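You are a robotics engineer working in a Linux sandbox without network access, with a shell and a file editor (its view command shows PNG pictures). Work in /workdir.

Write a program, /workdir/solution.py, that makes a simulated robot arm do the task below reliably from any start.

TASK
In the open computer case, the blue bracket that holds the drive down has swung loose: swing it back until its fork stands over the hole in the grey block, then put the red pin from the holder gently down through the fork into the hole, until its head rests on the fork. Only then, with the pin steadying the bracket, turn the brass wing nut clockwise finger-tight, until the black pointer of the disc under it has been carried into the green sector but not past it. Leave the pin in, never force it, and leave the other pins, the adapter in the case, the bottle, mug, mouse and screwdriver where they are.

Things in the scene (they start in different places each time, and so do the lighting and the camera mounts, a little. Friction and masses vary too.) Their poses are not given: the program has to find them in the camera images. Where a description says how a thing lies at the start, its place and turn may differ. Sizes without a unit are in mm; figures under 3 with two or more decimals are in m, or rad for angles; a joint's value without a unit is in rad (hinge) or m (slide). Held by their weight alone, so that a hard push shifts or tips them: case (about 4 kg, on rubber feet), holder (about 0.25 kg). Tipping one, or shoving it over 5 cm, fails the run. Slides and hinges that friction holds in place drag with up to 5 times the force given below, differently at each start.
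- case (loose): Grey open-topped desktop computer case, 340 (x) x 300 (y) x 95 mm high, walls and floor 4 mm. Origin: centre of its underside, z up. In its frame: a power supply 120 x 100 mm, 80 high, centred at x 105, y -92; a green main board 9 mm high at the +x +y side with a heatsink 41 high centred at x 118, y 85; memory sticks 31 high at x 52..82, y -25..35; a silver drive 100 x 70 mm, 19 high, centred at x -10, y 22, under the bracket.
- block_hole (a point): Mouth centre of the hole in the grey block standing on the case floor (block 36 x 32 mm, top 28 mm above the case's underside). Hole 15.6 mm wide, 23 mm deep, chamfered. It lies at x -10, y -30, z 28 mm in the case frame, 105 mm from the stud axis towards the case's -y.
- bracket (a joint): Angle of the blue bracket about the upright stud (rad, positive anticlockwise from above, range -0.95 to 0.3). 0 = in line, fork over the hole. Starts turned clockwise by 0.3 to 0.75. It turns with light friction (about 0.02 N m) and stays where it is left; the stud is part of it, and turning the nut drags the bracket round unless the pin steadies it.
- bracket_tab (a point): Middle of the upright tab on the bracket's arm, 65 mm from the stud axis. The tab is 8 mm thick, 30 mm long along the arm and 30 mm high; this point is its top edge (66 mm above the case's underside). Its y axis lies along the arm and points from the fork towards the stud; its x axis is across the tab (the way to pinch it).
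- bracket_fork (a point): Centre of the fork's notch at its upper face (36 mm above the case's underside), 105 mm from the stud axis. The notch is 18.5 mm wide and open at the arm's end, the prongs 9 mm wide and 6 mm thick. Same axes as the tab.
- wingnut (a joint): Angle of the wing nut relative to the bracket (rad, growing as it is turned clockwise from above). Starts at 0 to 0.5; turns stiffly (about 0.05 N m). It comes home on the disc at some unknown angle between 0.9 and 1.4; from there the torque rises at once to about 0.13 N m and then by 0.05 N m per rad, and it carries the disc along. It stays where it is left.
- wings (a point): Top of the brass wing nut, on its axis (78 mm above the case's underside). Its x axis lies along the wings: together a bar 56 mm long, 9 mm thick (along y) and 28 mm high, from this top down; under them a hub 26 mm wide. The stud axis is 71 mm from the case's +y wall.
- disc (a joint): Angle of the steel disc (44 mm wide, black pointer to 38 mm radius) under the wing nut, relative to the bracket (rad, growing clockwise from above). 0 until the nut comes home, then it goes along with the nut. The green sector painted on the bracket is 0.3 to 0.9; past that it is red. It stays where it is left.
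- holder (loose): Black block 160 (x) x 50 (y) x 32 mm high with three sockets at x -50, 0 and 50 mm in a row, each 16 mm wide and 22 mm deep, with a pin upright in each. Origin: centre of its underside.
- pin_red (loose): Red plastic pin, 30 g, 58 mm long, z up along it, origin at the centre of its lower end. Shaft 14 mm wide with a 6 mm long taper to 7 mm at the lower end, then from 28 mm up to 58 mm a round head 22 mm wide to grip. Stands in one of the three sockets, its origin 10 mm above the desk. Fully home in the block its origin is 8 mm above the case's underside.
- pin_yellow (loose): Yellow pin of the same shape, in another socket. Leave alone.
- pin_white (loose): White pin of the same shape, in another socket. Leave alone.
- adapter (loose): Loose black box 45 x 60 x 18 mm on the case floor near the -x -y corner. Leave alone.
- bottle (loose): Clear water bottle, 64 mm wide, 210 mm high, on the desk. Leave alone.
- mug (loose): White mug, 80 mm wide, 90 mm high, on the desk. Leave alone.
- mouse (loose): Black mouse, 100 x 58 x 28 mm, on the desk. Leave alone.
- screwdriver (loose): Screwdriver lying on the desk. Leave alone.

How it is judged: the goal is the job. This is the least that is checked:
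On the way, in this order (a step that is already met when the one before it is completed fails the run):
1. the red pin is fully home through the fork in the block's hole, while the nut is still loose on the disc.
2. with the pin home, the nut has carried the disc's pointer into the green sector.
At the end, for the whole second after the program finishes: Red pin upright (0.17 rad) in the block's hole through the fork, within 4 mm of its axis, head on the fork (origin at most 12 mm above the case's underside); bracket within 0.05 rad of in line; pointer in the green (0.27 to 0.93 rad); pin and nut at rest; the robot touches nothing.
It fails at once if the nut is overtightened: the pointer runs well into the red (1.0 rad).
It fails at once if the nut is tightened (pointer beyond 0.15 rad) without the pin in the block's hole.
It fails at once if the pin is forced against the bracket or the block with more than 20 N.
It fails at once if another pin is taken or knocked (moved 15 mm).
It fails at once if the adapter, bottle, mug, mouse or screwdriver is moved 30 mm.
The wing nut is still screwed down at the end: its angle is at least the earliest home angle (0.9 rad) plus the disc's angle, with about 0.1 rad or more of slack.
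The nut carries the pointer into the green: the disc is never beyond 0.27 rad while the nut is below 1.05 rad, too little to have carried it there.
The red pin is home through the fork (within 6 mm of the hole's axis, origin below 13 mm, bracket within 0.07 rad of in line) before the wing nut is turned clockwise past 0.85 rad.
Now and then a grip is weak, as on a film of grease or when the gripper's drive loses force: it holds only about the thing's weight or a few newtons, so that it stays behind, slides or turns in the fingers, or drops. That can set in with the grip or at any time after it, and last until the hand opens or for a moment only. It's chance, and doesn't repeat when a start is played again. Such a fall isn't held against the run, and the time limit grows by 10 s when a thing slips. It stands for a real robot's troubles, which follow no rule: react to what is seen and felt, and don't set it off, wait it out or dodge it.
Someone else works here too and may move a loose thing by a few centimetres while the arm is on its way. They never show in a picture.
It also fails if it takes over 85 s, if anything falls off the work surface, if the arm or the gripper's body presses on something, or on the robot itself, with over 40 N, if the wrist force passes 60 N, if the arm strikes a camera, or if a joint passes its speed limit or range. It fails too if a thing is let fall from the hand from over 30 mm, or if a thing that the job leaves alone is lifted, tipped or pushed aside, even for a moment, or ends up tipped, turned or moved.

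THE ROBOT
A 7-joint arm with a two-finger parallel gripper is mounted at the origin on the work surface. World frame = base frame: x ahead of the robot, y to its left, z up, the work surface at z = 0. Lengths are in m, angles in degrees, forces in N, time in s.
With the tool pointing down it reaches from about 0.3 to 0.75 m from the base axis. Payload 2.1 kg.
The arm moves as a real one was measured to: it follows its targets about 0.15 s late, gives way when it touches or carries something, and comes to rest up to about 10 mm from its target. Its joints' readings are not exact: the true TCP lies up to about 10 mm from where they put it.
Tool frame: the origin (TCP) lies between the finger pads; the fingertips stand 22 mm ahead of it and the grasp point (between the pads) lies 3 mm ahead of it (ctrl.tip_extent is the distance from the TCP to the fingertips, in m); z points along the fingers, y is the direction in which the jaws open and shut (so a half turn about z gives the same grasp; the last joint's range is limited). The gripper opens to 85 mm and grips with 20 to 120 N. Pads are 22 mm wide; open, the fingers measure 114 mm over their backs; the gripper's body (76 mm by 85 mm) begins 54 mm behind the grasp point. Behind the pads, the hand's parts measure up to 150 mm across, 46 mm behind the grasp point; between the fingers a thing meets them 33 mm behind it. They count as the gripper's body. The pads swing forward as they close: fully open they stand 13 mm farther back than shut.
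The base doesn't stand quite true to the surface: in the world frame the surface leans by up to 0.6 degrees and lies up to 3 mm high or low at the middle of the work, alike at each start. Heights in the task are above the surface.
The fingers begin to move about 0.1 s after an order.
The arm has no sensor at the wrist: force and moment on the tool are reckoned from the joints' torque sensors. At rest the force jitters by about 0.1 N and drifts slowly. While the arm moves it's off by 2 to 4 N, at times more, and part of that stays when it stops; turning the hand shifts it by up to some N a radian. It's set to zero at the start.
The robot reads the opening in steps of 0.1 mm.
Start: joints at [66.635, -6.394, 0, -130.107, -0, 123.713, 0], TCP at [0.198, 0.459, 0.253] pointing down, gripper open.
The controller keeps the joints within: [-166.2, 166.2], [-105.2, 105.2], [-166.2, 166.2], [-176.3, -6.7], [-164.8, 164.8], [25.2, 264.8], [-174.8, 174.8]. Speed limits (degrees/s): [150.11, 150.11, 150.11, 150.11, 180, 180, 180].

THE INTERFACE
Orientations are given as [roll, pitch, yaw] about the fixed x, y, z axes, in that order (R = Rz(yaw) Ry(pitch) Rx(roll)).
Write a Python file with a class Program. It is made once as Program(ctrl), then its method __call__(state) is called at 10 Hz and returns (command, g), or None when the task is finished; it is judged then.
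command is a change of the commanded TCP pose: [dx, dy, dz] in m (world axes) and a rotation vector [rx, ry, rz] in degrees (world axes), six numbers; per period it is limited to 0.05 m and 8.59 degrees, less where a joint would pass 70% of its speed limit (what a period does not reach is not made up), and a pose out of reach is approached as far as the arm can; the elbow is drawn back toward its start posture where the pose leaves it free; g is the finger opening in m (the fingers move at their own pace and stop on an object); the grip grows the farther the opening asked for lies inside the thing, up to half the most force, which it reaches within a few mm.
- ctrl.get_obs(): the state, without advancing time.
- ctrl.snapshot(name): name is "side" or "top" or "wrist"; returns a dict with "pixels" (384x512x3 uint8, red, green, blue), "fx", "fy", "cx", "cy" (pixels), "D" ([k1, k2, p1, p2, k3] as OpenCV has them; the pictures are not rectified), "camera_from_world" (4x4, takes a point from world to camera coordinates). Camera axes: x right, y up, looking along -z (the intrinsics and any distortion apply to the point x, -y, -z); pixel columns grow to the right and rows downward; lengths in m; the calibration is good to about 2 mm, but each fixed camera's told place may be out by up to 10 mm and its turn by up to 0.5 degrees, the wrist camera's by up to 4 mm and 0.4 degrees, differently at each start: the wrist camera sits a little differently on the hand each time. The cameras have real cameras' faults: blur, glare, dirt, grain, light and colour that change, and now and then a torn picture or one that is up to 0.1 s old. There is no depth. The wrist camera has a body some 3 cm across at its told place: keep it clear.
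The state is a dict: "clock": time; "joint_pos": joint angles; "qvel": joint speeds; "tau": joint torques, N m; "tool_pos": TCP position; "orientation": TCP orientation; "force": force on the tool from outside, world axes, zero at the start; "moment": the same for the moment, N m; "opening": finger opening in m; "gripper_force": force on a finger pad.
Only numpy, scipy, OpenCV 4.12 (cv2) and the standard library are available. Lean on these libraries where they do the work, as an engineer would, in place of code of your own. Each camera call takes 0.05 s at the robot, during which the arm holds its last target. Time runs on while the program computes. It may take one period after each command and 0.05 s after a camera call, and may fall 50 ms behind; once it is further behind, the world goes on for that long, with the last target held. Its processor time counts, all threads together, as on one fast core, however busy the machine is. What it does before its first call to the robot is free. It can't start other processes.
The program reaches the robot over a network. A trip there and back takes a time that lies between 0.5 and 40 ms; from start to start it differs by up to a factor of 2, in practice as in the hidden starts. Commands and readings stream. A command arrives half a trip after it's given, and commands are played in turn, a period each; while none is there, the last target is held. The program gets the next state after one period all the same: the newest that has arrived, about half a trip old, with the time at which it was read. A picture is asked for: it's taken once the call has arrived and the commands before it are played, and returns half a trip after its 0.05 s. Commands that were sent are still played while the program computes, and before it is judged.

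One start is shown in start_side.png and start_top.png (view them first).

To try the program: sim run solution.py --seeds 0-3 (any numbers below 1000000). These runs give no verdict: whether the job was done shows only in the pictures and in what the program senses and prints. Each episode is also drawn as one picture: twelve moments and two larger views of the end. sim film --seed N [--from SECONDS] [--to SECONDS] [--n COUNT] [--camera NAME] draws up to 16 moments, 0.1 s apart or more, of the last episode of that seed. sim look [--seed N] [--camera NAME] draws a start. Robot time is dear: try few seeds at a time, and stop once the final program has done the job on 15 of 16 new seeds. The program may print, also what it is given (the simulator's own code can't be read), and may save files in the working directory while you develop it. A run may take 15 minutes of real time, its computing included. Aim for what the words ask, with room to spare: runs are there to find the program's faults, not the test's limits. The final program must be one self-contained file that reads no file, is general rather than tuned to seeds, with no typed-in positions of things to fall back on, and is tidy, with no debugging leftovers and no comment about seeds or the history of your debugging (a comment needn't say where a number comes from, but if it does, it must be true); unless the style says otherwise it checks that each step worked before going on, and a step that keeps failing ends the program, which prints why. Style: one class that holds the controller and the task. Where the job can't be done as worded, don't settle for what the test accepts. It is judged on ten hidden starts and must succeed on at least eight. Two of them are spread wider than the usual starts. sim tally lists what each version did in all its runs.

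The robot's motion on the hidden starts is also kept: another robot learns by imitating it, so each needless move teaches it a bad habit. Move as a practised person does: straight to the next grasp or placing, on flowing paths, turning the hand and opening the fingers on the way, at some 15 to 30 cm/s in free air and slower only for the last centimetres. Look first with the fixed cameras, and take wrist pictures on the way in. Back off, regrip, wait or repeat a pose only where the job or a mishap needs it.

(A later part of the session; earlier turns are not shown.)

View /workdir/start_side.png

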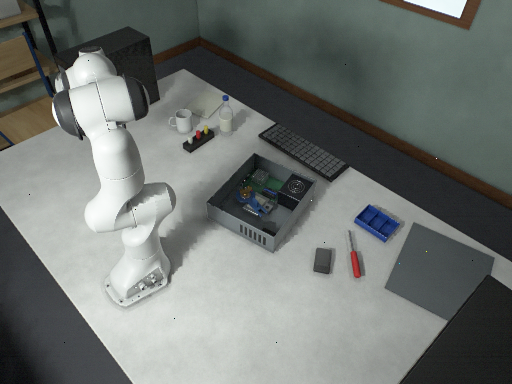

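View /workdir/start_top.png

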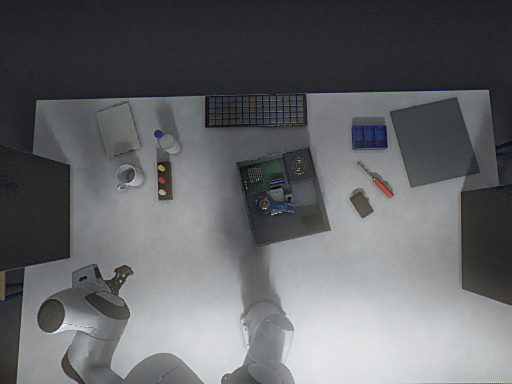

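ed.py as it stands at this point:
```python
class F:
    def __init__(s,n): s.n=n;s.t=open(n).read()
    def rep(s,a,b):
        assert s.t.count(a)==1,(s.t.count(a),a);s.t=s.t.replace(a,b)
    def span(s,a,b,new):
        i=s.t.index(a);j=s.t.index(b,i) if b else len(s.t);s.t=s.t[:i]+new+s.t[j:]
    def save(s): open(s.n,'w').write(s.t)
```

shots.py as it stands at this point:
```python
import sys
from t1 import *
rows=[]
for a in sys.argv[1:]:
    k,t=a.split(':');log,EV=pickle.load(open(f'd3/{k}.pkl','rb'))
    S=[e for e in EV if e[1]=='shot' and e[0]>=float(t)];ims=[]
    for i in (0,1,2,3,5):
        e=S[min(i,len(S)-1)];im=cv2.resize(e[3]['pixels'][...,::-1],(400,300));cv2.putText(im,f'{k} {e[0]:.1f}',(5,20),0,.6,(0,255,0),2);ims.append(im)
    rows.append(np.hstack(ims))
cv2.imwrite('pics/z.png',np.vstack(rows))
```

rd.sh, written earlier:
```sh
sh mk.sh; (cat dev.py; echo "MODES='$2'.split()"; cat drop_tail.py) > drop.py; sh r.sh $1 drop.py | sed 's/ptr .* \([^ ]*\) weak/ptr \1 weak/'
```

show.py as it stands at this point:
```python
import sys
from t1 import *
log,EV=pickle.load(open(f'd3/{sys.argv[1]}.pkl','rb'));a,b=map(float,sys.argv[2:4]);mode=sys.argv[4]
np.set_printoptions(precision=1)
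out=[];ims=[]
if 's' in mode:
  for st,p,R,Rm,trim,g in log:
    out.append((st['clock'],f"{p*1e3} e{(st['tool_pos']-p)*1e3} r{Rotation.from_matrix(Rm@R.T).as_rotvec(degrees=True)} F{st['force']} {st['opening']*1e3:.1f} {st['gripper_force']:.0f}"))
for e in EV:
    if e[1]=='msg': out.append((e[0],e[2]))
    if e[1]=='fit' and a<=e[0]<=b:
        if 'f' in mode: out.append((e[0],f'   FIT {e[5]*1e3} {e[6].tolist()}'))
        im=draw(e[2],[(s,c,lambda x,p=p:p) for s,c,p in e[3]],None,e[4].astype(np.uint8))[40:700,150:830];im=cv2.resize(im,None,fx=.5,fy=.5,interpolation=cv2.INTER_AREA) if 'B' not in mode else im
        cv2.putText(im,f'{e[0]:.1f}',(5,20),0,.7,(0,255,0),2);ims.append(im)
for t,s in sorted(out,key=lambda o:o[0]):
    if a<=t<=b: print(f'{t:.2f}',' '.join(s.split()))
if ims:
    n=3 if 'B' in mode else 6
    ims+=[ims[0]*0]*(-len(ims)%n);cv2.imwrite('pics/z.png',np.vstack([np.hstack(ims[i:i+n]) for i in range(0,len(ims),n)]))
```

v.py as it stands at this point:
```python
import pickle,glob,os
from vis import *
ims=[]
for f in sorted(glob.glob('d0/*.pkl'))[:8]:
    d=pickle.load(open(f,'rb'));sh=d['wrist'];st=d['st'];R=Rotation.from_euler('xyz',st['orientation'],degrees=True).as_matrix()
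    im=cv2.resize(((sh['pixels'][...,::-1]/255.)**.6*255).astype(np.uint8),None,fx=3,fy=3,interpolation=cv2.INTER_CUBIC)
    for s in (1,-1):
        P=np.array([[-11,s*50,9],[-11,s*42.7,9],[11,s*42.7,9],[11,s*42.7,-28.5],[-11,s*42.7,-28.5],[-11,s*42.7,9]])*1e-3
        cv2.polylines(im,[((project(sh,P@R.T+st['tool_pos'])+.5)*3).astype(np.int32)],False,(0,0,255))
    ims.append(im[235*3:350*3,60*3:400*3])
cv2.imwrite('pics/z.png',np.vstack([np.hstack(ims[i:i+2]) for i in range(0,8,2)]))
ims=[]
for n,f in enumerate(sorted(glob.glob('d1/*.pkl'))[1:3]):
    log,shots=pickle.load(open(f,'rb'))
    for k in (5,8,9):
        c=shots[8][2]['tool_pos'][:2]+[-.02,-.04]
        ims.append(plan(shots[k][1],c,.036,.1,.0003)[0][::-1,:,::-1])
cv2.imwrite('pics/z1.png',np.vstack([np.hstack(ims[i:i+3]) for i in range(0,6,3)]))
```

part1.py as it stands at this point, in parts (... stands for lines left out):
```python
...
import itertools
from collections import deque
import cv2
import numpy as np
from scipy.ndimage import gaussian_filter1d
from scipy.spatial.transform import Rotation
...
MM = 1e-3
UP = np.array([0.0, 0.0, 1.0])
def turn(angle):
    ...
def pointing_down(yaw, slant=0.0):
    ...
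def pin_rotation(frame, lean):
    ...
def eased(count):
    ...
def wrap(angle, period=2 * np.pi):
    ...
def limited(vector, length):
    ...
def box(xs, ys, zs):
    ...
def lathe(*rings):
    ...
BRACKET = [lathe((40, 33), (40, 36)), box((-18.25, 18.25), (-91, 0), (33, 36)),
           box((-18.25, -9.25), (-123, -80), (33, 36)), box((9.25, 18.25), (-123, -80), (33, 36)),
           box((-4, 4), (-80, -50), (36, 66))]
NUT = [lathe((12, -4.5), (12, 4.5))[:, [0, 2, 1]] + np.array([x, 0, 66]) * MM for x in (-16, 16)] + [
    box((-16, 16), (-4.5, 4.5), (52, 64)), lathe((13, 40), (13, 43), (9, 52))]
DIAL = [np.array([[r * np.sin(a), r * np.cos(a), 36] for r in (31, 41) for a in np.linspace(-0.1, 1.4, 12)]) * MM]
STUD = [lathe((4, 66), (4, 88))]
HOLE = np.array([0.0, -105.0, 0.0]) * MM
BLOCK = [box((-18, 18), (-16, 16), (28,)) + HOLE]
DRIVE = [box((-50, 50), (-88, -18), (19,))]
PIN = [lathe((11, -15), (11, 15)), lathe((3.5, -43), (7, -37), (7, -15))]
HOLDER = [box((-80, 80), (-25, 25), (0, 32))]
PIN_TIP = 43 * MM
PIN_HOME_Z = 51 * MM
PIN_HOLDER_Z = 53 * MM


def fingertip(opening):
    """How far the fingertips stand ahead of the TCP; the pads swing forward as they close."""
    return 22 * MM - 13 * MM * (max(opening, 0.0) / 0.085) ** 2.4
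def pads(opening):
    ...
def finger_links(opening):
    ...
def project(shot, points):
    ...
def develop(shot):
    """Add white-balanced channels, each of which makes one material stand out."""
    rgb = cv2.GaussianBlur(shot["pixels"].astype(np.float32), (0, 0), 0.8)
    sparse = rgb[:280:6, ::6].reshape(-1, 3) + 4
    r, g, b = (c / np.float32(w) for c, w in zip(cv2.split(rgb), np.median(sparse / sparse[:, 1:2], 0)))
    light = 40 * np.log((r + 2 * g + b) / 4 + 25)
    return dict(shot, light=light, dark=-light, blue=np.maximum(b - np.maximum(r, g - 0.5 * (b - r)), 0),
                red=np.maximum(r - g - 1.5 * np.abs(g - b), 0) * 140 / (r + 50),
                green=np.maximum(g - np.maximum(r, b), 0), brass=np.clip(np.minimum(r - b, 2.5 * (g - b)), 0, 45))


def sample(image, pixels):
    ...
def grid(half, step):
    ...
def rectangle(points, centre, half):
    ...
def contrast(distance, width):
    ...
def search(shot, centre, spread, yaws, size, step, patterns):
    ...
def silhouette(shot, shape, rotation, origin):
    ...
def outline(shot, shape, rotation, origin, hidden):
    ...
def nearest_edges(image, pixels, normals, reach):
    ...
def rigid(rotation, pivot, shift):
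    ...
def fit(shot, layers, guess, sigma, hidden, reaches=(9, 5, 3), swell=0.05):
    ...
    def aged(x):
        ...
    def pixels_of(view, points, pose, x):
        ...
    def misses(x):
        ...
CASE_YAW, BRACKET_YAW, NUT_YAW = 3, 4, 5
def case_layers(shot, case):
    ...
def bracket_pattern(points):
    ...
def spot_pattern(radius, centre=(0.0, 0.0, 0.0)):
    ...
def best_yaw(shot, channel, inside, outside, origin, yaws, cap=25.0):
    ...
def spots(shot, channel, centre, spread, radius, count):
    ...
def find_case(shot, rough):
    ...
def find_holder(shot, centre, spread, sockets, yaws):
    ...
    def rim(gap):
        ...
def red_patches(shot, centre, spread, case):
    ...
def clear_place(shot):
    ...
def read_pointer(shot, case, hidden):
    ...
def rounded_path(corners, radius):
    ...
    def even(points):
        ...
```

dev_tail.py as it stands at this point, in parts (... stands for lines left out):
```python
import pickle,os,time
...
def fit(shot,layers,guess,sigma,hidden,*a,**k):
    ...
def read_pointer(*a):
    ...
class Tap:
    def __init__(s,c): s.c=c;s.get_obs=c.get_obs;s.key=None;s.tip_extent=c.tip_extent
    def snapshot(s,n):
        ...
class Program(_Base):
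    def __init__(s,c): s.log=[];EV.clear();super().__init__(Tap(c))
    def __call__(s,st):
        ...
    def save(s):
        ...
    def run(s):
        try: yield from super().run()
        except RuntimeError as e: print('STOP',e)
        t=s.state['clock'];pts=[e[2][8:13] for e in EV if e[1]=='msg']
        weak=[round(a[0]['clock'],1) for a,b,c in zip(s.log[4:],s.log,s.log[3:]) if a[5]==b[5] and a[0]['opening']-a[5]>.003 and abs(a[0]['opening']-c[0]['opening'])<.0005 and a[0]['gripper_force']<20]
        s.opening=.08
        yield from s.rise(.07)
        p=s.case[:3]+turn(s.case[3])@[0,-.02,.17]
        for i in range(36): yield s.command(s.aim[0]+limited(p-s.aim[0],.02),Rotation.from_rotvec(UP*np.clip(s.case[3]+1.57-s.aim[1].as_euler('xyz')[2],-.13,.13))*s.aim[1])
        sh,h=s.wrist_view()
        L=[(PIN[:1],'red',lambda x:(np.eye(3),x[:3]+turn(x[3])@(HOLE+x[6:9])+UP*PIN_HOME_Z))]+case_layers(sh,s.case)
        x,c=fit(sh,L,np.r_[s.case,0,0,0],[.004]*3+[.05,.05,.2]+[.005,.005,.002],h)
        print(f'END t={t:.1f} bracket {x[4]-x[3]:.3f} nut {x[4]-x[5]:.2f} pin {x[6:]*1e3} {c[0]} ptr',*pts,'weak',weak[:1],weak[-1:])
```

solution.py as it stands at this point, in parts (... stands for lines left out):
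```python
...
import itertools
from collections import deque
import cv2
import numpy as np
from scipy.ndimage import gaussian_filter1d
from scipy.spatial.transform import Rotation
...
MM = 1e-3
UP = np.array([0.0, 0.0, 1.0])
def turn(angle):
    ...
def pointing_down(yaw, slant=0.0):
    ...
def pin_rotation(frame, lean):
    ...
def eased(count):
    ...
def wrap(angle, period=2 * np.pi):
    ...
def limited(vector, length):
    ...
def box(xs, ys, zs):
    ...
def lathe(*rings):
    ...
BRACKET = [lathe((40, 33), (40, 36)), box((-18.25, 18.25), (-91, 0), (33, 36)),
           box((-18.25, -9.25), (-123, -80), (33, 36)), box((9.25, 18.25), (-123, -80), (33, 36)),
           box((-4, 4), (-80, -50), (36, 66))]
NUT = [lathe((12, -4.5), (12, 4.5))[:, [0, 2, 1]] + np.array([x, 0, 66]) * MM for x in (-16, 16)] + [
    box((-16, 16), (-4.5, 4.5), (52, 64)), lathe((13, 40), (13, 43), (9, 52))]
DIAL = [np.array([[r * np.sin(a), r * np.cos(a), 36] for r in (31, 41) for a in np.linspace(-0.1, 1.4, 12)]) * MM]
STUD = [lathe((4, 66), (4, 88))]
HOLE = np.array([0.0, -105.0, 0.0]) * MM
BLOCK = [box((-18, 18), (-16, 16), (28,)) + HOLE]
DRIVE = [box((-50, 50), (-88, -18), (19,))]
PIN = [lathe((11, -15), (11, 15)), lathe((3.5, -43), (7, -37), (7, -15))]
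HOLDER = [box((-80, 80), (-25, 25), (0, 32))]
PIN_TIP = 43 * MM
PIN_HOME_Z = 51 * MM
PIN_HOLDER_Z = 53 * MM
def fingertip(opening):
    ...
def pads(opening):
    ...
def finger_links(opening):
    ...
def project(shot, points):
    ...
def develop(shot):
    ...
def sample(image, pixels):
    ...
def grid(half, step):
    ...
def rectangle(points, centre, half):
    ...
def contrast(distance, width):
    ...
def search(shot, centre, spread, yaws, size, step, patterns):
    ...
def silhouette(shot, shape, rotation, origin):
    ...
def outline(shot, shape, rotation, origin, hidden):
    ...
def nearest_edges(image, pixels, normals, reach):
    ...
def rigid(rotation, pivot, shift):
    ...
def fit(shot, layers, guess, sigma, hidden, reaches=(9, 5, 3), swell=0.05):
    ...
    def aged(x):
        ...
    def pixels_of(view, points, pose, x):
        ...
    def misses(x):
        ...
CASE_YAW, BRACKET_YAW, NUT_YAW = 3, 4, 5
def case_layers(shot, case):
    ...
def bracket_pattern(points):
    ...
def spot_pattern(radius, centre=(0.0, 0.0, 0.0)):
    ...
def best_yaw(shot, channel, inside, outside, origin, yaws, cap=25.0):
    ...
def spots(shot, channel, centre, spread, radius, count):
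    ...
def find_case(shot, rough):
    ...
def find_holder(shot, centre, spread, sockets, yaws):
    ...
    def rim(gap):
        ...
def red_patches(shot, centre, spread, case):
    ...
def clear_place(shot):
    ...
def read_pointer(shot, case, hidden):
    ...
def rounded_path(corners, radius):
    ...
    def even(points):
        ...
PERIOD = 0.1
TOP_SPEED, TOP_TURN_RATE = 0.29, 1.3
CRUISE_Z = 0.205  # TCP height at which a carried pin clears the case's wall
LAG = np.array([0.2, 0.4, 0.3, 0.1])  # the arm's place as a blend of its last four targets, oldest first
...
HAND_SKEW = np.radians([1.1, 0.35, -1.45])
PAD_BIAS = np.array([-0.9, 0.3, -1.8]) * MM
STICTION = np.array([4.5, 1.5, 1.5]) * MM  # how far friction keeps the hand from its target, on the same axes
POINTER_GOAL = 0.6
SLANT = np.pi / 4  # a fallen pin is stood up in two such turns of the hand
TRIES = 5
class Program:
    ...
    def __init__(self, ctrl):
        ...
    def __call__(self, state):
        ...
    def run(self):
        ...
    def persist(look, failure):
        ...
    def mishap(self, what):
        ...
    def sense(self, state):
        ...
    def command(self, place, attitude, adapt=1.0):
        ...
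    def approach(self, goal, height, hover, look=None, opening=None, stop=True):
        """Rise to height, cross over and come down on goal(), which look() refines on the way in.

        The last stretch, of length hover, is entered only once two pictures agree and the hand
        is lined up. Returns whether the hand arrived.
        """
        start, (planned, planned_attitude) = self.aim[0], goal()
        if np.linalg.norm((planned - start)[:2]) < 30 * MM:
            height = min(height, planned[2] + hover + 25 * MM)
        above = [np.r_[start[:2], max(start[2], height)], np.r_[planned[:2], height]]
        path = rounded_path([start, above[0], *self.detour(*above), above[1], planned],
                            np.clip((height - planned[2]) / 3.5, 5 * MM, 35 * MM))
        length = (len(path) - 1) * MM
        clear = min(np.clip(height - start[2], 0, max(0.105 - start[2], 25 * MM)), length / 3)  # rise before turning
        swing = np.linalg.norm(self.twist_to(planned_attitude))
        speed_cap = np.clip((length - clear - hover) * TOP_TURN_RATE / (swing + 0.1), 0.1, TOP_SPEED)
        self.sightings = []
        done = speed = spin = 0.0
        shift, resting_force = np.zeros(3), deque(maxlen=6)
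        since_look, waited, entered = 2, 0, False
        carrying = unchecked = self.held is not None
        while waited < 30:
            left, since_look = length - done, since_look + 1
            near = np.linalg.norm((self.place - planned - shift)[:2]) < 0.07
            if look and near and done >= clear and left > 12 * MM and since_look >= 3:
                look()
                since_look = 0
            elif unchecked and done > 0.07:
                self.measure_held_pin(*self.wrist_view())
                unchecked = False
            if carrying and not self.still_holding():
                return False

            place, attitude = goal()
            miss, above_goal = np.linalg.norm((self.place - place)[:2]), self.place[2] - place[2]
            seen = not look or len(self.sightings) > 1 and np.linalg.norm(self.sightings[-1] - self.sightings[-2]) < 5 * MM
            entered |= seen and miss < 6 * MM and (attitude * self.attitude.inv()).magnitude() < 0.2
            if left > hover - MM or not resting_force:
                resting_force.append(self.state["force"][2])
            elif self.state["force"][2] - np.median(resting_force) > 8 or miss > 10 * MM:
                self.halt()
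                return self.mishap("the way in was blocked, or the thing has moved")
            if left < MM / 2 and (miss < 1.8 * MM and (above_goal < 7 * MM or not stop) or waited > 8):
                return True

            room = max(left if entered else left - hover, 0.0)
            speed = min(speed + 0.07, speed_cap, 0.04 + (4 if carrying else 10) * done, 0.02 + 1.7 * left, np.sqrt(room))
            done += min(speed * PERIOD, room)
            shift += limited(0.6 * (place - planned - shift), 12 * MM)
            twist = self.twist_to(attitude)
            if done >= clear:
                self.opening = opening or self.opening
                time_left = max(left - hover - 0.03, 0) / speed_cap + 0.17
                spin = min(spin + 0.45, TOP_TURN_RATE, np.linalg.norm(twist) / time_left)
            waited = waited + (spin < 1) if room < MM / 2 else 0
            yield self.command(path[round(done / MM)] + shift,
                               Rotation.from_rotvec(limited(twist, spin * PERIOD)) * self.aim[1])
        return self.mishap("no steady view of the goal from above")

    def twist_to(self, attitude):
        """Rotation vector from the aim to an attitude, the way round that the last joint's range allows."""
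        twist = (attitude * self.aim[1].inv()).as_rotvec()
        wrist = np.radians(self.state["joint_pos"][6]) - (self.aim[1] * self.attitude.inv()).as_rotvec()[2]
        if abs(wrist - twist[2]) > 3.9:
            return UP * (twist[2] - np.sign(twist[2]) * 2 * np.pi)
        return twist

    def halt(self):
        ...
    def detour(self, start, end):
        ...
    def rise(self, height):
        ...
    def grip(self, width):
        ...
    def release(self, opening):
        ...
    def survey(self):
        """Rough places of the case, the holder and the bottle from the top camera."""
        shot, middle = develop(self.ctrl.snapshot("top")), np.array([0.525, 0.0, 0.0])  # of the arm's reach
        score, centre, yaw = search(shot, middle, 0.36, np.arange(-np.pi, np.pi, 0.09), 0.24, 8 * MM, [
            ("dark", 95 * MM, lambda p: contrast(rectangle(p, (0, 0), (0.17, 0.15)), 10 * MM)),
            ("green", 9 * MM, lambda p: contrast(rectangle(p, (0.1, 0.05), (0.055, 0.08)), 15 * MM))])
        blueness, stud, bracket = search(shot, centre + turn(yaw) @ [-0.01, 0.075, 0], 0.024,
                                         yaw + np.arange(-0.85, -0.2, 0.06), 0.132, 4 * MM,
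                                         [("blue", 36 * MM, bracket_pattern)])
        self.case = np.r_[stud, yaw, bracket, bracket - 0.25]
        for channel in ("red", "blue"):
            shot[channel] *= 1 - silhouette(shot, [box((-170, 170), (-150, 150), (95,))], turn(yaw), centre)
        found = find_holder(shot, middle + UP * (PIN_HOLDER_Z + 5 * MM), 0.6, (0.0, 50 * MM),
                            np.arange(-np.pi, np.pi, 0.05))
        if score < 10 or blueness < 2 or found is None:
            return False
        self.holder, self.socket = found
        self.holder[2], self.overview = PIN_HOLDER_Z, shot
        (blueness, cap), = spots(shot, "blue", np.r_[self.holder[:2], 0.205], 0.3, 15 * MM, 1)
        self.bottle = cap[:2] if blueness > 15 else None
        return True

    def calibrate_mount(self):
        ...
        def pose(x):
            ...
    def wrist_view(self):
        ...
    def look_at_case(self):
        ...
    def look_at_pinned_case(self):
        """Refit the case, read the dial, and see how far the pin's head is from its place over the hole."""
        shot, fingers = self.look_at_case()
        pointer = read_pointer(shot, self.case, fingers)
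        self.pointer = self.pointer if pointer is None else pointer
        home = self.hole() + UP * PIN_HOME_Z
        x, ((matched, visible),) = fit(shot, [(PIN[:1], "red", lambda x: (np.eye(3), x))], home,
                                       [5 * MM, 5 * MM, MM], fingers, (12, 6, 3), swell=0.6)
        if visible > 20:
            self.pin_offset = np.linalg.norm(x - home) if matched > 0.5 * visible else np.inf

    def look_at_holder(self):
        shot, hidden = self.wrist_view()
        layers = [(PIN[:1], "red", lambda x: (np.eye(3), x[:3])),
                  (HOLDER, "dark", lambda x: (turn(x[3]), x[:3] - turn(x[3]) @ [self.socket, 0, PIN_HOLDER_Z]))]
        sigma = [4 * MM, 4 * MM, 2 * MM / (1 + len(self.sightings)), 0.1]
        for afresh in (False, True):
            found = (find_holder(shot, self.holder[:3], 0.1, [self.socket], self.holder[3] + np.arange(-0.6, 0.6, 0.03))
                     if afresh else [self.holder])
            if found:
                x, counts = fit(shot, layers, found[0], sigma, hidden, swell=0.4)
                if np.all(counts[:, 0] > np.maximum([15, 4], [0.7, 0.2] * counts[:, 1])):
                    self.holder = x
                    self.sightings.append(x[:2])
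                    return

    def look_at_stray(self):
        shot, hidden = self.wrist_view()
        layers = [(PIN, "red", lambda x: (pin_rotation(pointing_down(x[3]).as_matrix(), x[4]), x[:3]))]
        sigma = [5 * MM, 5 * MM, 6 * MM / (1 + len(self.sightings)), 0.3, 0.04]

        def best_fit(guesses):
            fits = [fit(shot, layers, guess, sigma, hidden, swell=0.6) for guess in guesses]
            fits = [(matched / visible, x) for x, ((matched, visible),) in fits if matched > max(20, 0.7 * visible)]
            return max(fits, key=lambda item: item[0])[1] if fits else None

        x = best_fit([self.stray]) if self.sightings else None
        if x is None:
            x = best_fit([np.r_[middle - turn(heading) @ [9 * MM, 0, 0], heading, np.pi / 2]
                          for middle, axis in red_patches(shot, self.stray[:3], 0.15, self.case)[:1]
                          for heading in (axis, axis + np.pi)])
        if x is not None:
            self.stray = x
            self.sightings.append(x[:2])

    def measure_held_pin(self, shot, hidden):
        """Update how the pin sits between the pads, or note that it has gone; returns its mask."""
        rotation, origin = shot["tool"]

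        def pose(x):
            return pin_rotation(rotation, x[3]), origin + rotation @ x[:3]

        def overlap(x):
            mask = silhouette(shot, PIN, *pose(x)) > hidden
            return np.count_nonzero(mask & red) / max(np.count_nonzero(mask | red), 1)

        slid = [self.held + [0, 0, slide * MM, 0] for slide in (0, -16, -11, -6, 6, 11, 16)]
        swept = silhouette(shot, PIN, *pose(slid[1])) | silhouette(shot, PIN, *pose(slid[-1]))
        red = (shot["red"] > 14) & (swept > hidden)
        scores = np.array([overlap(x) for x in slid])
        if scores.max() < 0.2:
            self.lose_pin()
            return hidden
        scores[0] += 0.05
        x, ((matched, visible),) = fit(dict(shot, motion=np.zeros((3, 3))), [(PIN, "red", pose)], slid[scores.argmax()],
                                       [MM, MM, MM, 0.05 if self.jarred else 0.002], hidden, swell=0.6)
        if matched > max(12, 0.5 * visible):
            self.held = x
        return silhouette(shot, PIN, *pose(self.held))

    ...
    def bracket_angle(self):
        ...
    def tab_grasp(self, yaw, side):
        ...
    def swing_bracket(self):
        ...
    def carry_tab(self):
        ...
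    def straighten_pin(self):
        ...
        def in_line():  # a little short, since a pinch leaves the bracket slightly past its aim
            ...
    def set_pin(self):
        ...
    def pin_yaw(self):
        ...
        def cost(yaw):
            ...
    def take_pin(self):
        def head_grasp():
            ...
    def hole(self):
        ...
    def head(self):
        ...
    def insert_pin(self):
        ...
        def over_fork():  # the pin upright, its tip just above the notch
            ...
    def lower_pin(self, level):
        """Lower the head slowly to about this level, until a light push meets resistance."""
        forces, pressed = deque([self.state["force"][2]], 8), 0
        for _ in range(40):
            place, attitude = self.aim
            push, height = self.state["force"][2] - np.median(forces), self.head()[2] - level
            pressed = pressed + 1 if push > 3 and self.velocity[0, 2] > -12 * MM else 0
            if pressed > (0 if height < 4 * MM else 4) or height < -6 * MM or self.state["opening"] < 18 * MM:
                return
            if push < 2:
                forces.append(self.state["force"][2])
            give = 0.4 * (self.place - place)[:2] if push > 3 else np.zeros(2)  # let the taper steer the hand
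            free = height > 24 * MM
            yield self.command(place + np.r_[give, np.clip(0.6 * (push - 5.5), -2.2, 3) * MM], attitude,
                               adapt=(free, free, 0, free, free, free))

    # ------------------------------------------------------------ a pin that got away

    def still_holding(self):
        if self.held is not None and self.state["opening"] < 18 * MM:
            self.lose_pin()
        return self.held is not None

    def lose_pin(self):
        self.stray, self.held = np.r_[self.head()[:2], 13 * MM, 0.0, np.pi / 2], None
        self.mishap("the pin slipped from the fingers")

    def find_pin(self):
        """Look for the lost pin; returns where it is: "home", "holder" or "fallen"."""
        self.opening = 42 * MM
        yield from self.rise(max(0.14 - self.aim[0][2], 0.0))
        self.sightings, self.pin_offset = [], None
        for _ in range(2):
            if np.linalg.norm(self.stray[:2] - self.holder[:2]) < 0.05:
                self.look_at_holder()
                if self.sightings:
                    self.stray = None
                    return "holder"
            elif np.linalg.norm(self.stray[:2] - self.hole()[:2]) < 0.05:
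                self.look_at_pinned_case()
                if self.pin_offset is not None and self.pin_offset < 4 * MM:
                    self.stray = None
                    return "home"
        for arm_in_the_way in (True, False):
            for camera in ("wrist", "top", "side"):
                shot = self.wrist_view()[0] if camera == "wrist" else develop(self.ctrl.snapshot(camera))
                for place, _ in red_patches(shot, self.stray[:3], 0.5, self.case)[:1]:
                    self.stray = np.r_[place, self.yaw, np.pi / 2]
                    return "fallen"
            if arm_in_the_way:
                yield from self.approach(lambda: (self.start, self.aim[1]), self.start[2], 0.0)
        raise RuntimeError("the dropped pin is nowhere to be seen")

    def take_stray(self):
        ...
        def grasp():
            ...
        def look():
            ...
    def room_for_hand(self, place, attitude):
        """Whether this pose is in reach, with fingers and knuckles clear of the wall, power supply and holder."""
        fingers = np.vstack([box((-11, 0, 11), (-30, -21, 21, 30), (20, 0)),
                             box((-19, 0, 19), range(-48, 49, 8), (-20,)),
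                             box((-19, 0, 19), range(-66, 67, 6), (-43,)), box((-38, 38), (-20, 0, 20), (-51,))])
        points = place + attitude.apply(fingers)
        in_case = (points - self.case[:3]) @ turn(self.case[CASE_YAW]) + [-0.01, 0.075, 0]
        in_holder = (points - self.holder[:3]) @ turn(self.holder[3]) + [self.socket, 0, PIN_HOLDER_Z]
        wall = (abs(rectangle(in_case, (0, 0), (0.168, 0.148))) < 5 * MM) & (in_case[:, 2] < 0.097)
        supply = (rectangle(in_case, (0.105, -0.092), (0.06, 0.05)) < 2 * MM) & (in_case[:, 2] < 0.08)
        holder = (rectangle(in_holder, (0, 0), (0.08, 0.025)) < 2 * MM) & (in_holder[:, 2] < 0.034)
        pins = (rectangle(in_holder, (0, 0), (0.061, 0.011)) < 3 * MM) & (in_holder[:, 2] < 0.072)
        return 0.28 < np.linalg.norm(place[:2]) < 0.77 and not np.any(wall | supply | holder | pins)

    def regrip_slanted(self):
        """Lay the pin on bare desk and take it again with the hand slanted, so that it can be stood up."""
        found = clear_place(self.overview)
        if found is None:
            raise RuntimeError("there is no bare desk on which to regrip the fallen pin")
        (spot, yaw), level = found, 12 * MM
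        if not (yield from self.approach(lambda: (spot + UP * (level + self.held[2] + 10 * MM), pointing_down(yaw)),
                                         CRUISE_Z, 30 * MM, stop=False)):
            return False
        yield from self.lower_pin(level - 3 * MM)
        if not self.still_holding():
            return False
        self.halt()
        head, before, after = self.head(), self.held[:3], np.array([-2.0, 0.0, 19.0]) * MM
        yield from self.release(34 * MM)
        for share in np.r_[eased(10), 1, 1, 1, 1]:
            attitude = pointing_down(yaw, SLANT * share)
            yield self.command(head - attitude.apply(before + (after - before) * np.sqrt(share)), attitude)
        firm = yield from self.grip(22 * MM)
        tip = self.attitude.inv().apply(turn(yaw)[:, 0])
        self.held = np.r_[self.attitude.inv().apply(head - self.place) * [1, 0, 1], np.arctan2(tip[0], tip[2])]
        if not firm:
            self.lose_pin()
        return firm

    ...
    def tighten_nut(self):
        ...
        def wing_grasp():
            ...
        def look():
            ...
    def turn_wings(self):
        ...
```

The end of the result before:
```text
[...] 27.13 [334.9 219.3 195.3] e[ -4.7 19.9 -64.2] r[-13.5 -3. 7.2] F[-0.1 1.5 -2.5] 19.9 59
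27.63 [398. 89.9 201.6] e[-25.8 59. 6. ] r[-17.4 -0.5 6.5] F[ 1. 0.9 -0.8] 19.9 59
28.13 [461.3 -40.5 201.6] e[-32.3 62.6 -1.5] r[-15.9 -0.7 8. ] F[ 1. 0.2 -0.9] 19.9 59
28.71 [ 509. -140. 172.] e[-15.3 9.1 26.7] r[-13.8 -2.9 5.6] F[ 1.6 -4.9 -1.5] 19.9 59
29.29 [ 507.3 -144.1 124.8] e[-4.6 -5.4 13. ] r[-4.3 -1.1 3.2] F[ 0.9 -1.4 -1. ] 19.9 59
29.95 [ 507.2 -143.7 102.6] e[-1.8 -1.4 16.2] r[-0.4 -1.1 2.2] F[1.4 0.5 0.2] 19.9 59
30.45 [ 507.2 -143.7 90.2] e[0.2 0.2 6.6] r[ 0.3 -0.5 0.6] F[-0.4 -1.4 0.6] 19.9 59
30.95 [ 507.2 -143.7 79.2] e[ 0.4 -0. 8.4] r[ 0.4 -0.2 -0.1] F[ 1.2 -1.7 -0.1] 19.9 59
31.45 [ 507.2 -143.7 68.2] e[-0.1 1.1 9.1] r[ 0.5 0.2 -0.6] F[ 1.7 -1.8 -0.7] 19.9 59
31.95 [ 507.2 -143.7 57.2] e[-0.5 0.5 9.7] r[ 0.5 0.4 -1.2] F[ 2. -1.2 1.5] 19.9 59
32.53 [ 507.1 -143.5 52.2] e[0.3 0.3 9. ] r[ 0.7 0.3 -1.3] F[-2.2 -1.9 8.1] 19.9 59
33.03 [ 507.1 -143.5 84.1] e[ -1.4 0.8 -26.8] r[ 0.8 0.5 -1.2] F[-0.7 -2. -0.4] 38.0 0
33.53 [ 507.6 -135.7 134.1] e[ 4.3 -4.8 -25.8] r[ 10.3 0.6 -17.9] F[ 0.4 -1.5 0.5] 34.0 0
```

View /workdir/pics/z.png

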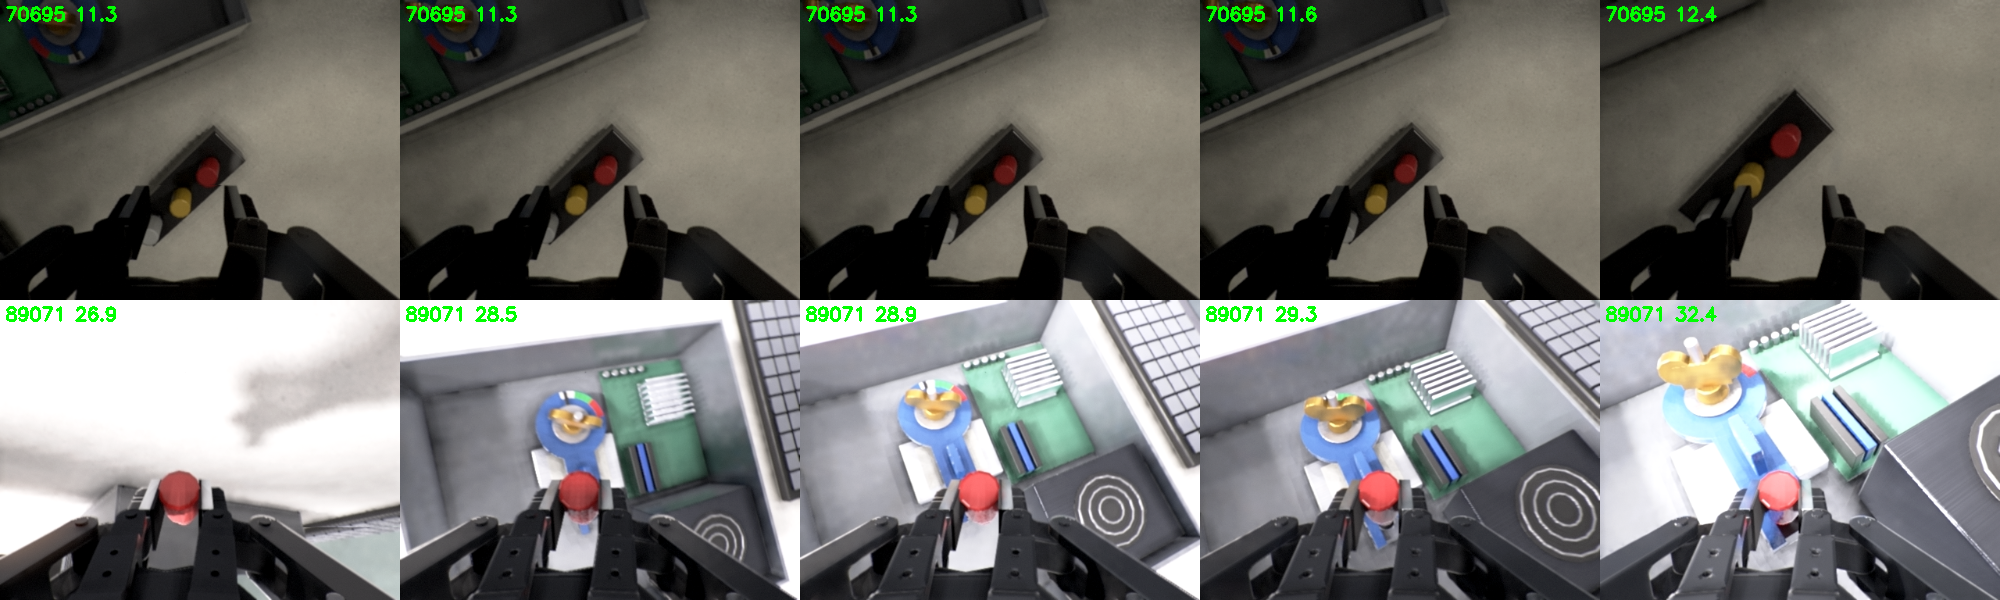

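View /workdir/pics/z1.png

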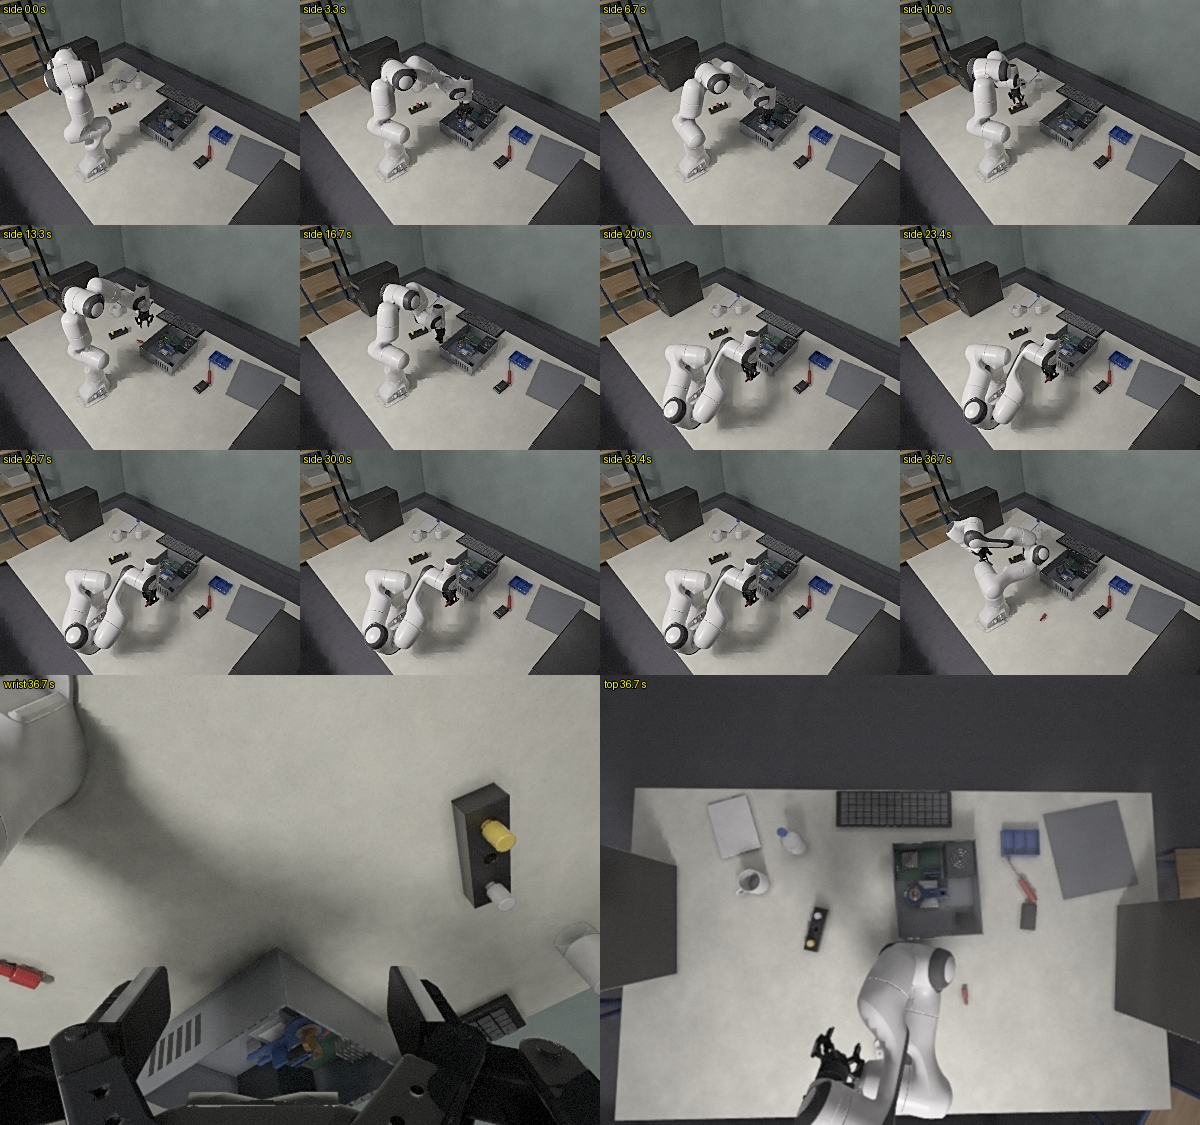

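```bash
cd /workdir; python3 show.py 70347 24.8 24.9 B >/dev/null; python3 -c "
import cv2;im=cv2.imread('pics/z.png');cv2.imwrite('pics/z1.png',im[:660,:1360])"
python3 - <<'E'
from ed import F
f=F('part1.py');f.rep("* 140 / (r + 50)","* 190 / (r + 100)");f.save()
f=F('part2.py')
f.span("    def twist_to","    def halt",'''    def twist_to(self, place, attitude):
        """Rotation vector from the aim to a goal, the way round that the last joint's range allows."""
        def unwrapped_yaw(at, facing):
            bearing = np.arctan2(at[1], at[0])
            return bearing + wrap(facing.as_euler("xyz")[2] - bearing)

        about_z = unwrapped_yaw(place, attitude) - unwrapped_yaw(*self.aim)
        return UP * about_z if abs(about_z) > 2.5 else (attitude * self.aim[1].inv()).as_rotvec()

''')
f.rep("self.twist_to(planned_attitude)","self.twist_to(planned, planned_attitude)");f.rep("self.twist_to(attitude)","self.twist_to(place, attitude)")
f.rep("-2.9, 2.9","-2.75, 2.75")
f.span("        shot, hidden = self.wrist_view()\n        layers = [(PIN[:1]","    def look_at_stray",'''        def holder_pose(x):  # the last two parameters let the head stand off its socket's axis
            return turn(x[3]), x[:3] - turn(x[3]) @ [self.socket + x[4], x[5], PIN_HOLDER_Z]

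        shot, hidden = self.wrist_view()
        layers = [(PIN[:1], "red", lambda x: (np.eye(3), x[:3])), (HOLDER, "dark", holder_pose)]
        sigma = [4 * MM, 4 * MM, 1.5 * MM / (1 + len(self.sightings)), 0.1, MM, MM]
        for afresh in (False, True):
            found = (find_holder(shot, self.holder[:3], 0.1, [self.socket], self.holder[3] + np.arange(-0.6, 0.6, 0.03))
                     if afresh else [self.holder])
            if found:
                x, counts = fit(shot, layers, np.r_[found[0], 0, 0], sigma, hidden, swell=0.4)
                if np.all(counts[:, 0] > np.maximum([15, 4], [0.65, 0.2] * counts[:, 1])):
                    self.holder = x[:4]
                    self.sightings.append(x[:2])
                    return

''')
f.rep("6 * MM / (1 + len(self.sightings)), 0.3, 0.04]","0.4 * MM, 0.3, 0.02]")
f.rep("np.r_[middle - turn(heading) @ [9 * MM, 0, 0], heading, np.pi / 2]","self.lying(middle - turn(heading) @ [9 * MM, 0, 0], heading)")
f.rep("np.r_[self.head()[:2], 13 * MM, 0.0, np.pi / 2], None","self.lying(self.head(), 0.0), None, True")
f.rep("self.stray, self.held =","self.stray, self.held, self.jarred =")
f.rep("np.r_[place, self.yaw, np.pi / 2]","self.lying(place, self.yaw)")
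f.rep("    def lose_pin(self):",'''    def in_case(self, points):
        """World points in the frame of the case."""
        return (points - self.case[:3]) @ turn(self.case[CASE_YAW]) + STUD_IN_CASE

    def lying(self, head, heading):
        """Parameters of a pin that lies at this place, on the desk or on the case's floor."""
        floor = 4 * MM if rectangle(self.in_case(head), (0, 0), (0.17, 0.15)) < 0 else -MM
        return np.r_[head[:2], self.case[2] + floor + 11 * MM, heading, np.pi / 2]

    def lose_pin(self):''')
f.rep("(points - self.case[:3]) @ turn(self.case[CASE_YAW]) + [-0.01, 0.075, 0]","self.in_case(points)")
f.rep("turn(yaw) @ [-0.01, 0.075, 0]","turn(yaw) @ STUD_IN_CASE")
f.rep("0.05 if self.jarred else 0.002]","0.04 if self.jarred and self.held[3] < 0.5 else 0.002]")
f.rep("""            yield self.command(place + np.r_[give, np.clip(0.6 * (push - 5.5), -2.2, 3) * MM], attitude,
                               adapt=(free, free, 0, free, free, free))""","""            sink = np.clip(0.6 * (5 - push), -3, 2.2 if height > 8 * MM else 1.3) * MM
            yield self.command(place + np.r_[give, -sink], attitude, adapt=(free, free, 0, free, free, free))""")
f.rep("lower_pin(level - 3 * MM)","lower_pin(level)")
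f.rep("matched > 0.5 * visible else","matched > 0.35 * visible else")
f.save()
f=F('part1.py');f.rep("HOLE = ","STUD_IN_CASE = np.array([-10.0, 75.0, 0.0]) * MM\nHOLE = ");f.rep("PIN_TIP = 43 * MM\n","");f.save()
f=F('dev_tail.py');f.rep("print('STOP',e)","print('STOP',e);return");f.save()
E
sh rd.sh 20-21 "holder desk case low desk";sh rd.sh 23 "desk"; sh rd.sh 26-29 "holder low case"
```

View /workdir/pics/z1.png

```text

seed 20: ran (48.43 s, 0.07 s)  peaks : {'wrist_N': 14.04, 'joint_speed': 0.67}  key 65886  DROP desk  12.7 s: the pin slipped from the fingers  END t=42.6 bracket 0.005 nut 2.03 pin [-0.4 -0.6 -0.2] [38 38] ptr 0.540 weak [12.4] [12.5] 
seed 21: ran (32.26 s, 0.07 s)  peaks : {'wrist_N': 6.58, 'joint_speed': 0.29}  key 70695  DROP holder  10.8 s: the pin slipped from the fingers  16.3 s: no steady view of the goal from above  21.2 s: no steady view of the goal from above  26.1 s: no steady view of the goal from above  30.9 s: no steady view of the goal from above  STOP the red pin could not be put home 2 run 

seed 23: ran (45.07 s, 0.05 s)  peaks : {'wrist_N': 13.2, 'joint_speed': 0.56}  key 54816  DROP desk  11.6 s: the pin slipped from the fingers  END t=39.3 bracket 0.004 nut 1.91 pin [ 0.1 -0.5 -0.5] [38 39] ptr 0.600 weak [11.4] [11.5] 1 run 

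seed 26: ran (29.08 s, 0.09 s)  peaks : {'wrist_N': 8.4, 'joint_speed': 0.49}  key 88607  DROP case  13.7 s: the pin slipped from the fingers  END t=23.3 bracket -0.000 nut 1.77 pin [-0.6 -0.4 -0. ] [38 38] ptr 0.570 weak [13.6] [13.6] 
seed 27: ran (31.08 s, 0.1 s)  peaks : {'wrist_N': 10.87, 'joint_speed': 0.48}  key 65023  DROP low  15.5 s: the pin slipped from the fingers  END t=25.3 bracket 0.013 nut 1.76 pin [ 0.7 -0.6 0.4] [35 38] ptr 0.570 weak [15.3] [15.4] 
seed 28: ran (30.33 s, 0.08 s)  peaks : {'wrist_N': 7.87, 'joint_speed': 0.47}  key 89474  DROP case  14.0 s: the pin slipped from the fingers  END t=24.4 bracket -0.004 nut 1.93 pin [-0.3 -0.8 -1.1] [38 38] ptr None weak [13.8] [13.9] 
seed 29: ran (36.79 s, 0.09 s)  peaks : {'wrist_N': 7.9, 'joint_speed': 0.48}  key 19453  DROP low  16.5 s: the pin slipped from the fingers  20.9 s: no steady view of the goal from above  END t=31.0 bracket 0.003 nut 1.89 pin [-0.2 0.1 -0. ] [34 38] ptr 0.590 weak [16.2] [16.3] 4 run
```

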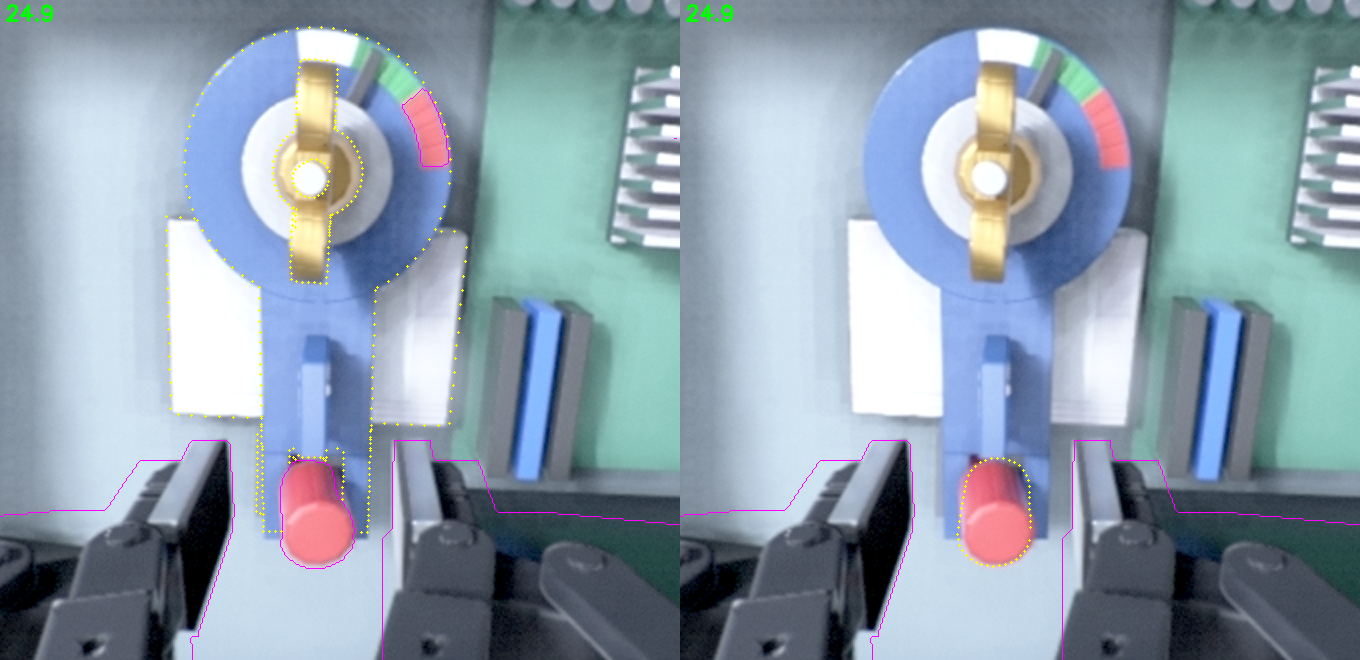

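```bash
cd /workdir; python3 show.py 70695 8 11.7 f;  python3 show.py 19453 16.4 18 f | head -14; python3 show.py 89474 14 25 f | grep pointer | cut -c1-19 | tr '\n' ' '; python3 shots.py 19453:16.5 89474:22.5; python3 show.py 70695 11.2 11.4 B;cp pics/z.png pics/z1.png;python3 shots.py 19453:16.5 89474:22.5;python3 -c "
import cv2;im=cv2.imread('pics/z1.png');cv2.imwrite('pics/z1.png',im[200:600,:1360])"
```

View /workdir/pics/z.png

View /workdir/pics/z1.png

```text
8.07 FIT [ 504.8 193.1 52.9 -2775.6 0.1 0.1] [[36, 37], [40, 55]]
8.45 FIT [ 504.2 192.3 52.8 -2790.1 -0.2 0.1] [[48, 48], [27, 44]]
8.82 FIT [ 504.8 193.8 52.8 -2790.8 -0.5 0.3] [[57, 58], [29, 42]]
10.50 FIT [-1.3 1.7 32.2 -0.2] [[16, 62]]
11.28 FIT [ 509.7 192.8 52.9 -2781.6 0.4 0.8] [[20, 35], [26, 51]]
11.28 FIT [ 510.6 192.6 52.6 -2783. 0.4 0.8] [[19, 35], [26, 52]]
11.28 FIT [ 509.2 193.3 52.9 -2778.6 0.4 1. ] [[22, 35], [28, 52]]
11.28 FIT [ 510. 193.2 52.7 -2777.8 0.3 1. ] [[21, 35], [27, 52]]
11.60 FIT [ 515.1 205.8 12.1 831.6 1570.7] [[23, 51]]
11.60 FIT [ 516. 206.8 12.1 3952.8 1569.9] [[22, 51]]
16.49 FIT [-0.2 -1.3 33.1 1. ] [[21, 37]]
17.28 FIT [ 551.2 -22.9 3.5 7.9 48.1 -198.2] [[25, 35], [84, 86], [0, 0], [19, 22], [29, 38]]
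17.28 pointer None
17.28 FIT [ 556.1 -128.1 54.5] [[31, 45]]
17.28 FIT [ 551.6 -23.2 3.6 6. 46.4 -250.2] [[23, 37], [89, 89], [0, 0], [20, 23], [34, 37]]
17.28 pointer None
17.28 FIT [ 556.2 -127.8 54.6] [[35, 45]]
14.57 pointer None 15.26 pointer None 15.65 pointer 0.020 16.03 pointer 0.030 16.43 pointer 0.030 16.81 pointer 0.030 18.89 pointer None 19.28 pointer 0.040 19.67 pointer 0.240 20.06 pointer 0.480 20.44 pointer None 20.63 pointer 0.590 21.32 pointer 0.590 21.71 pointer None 22.09 pointer None 24.37 pointer None 24.37 pointer None 24.37 pointer None
```

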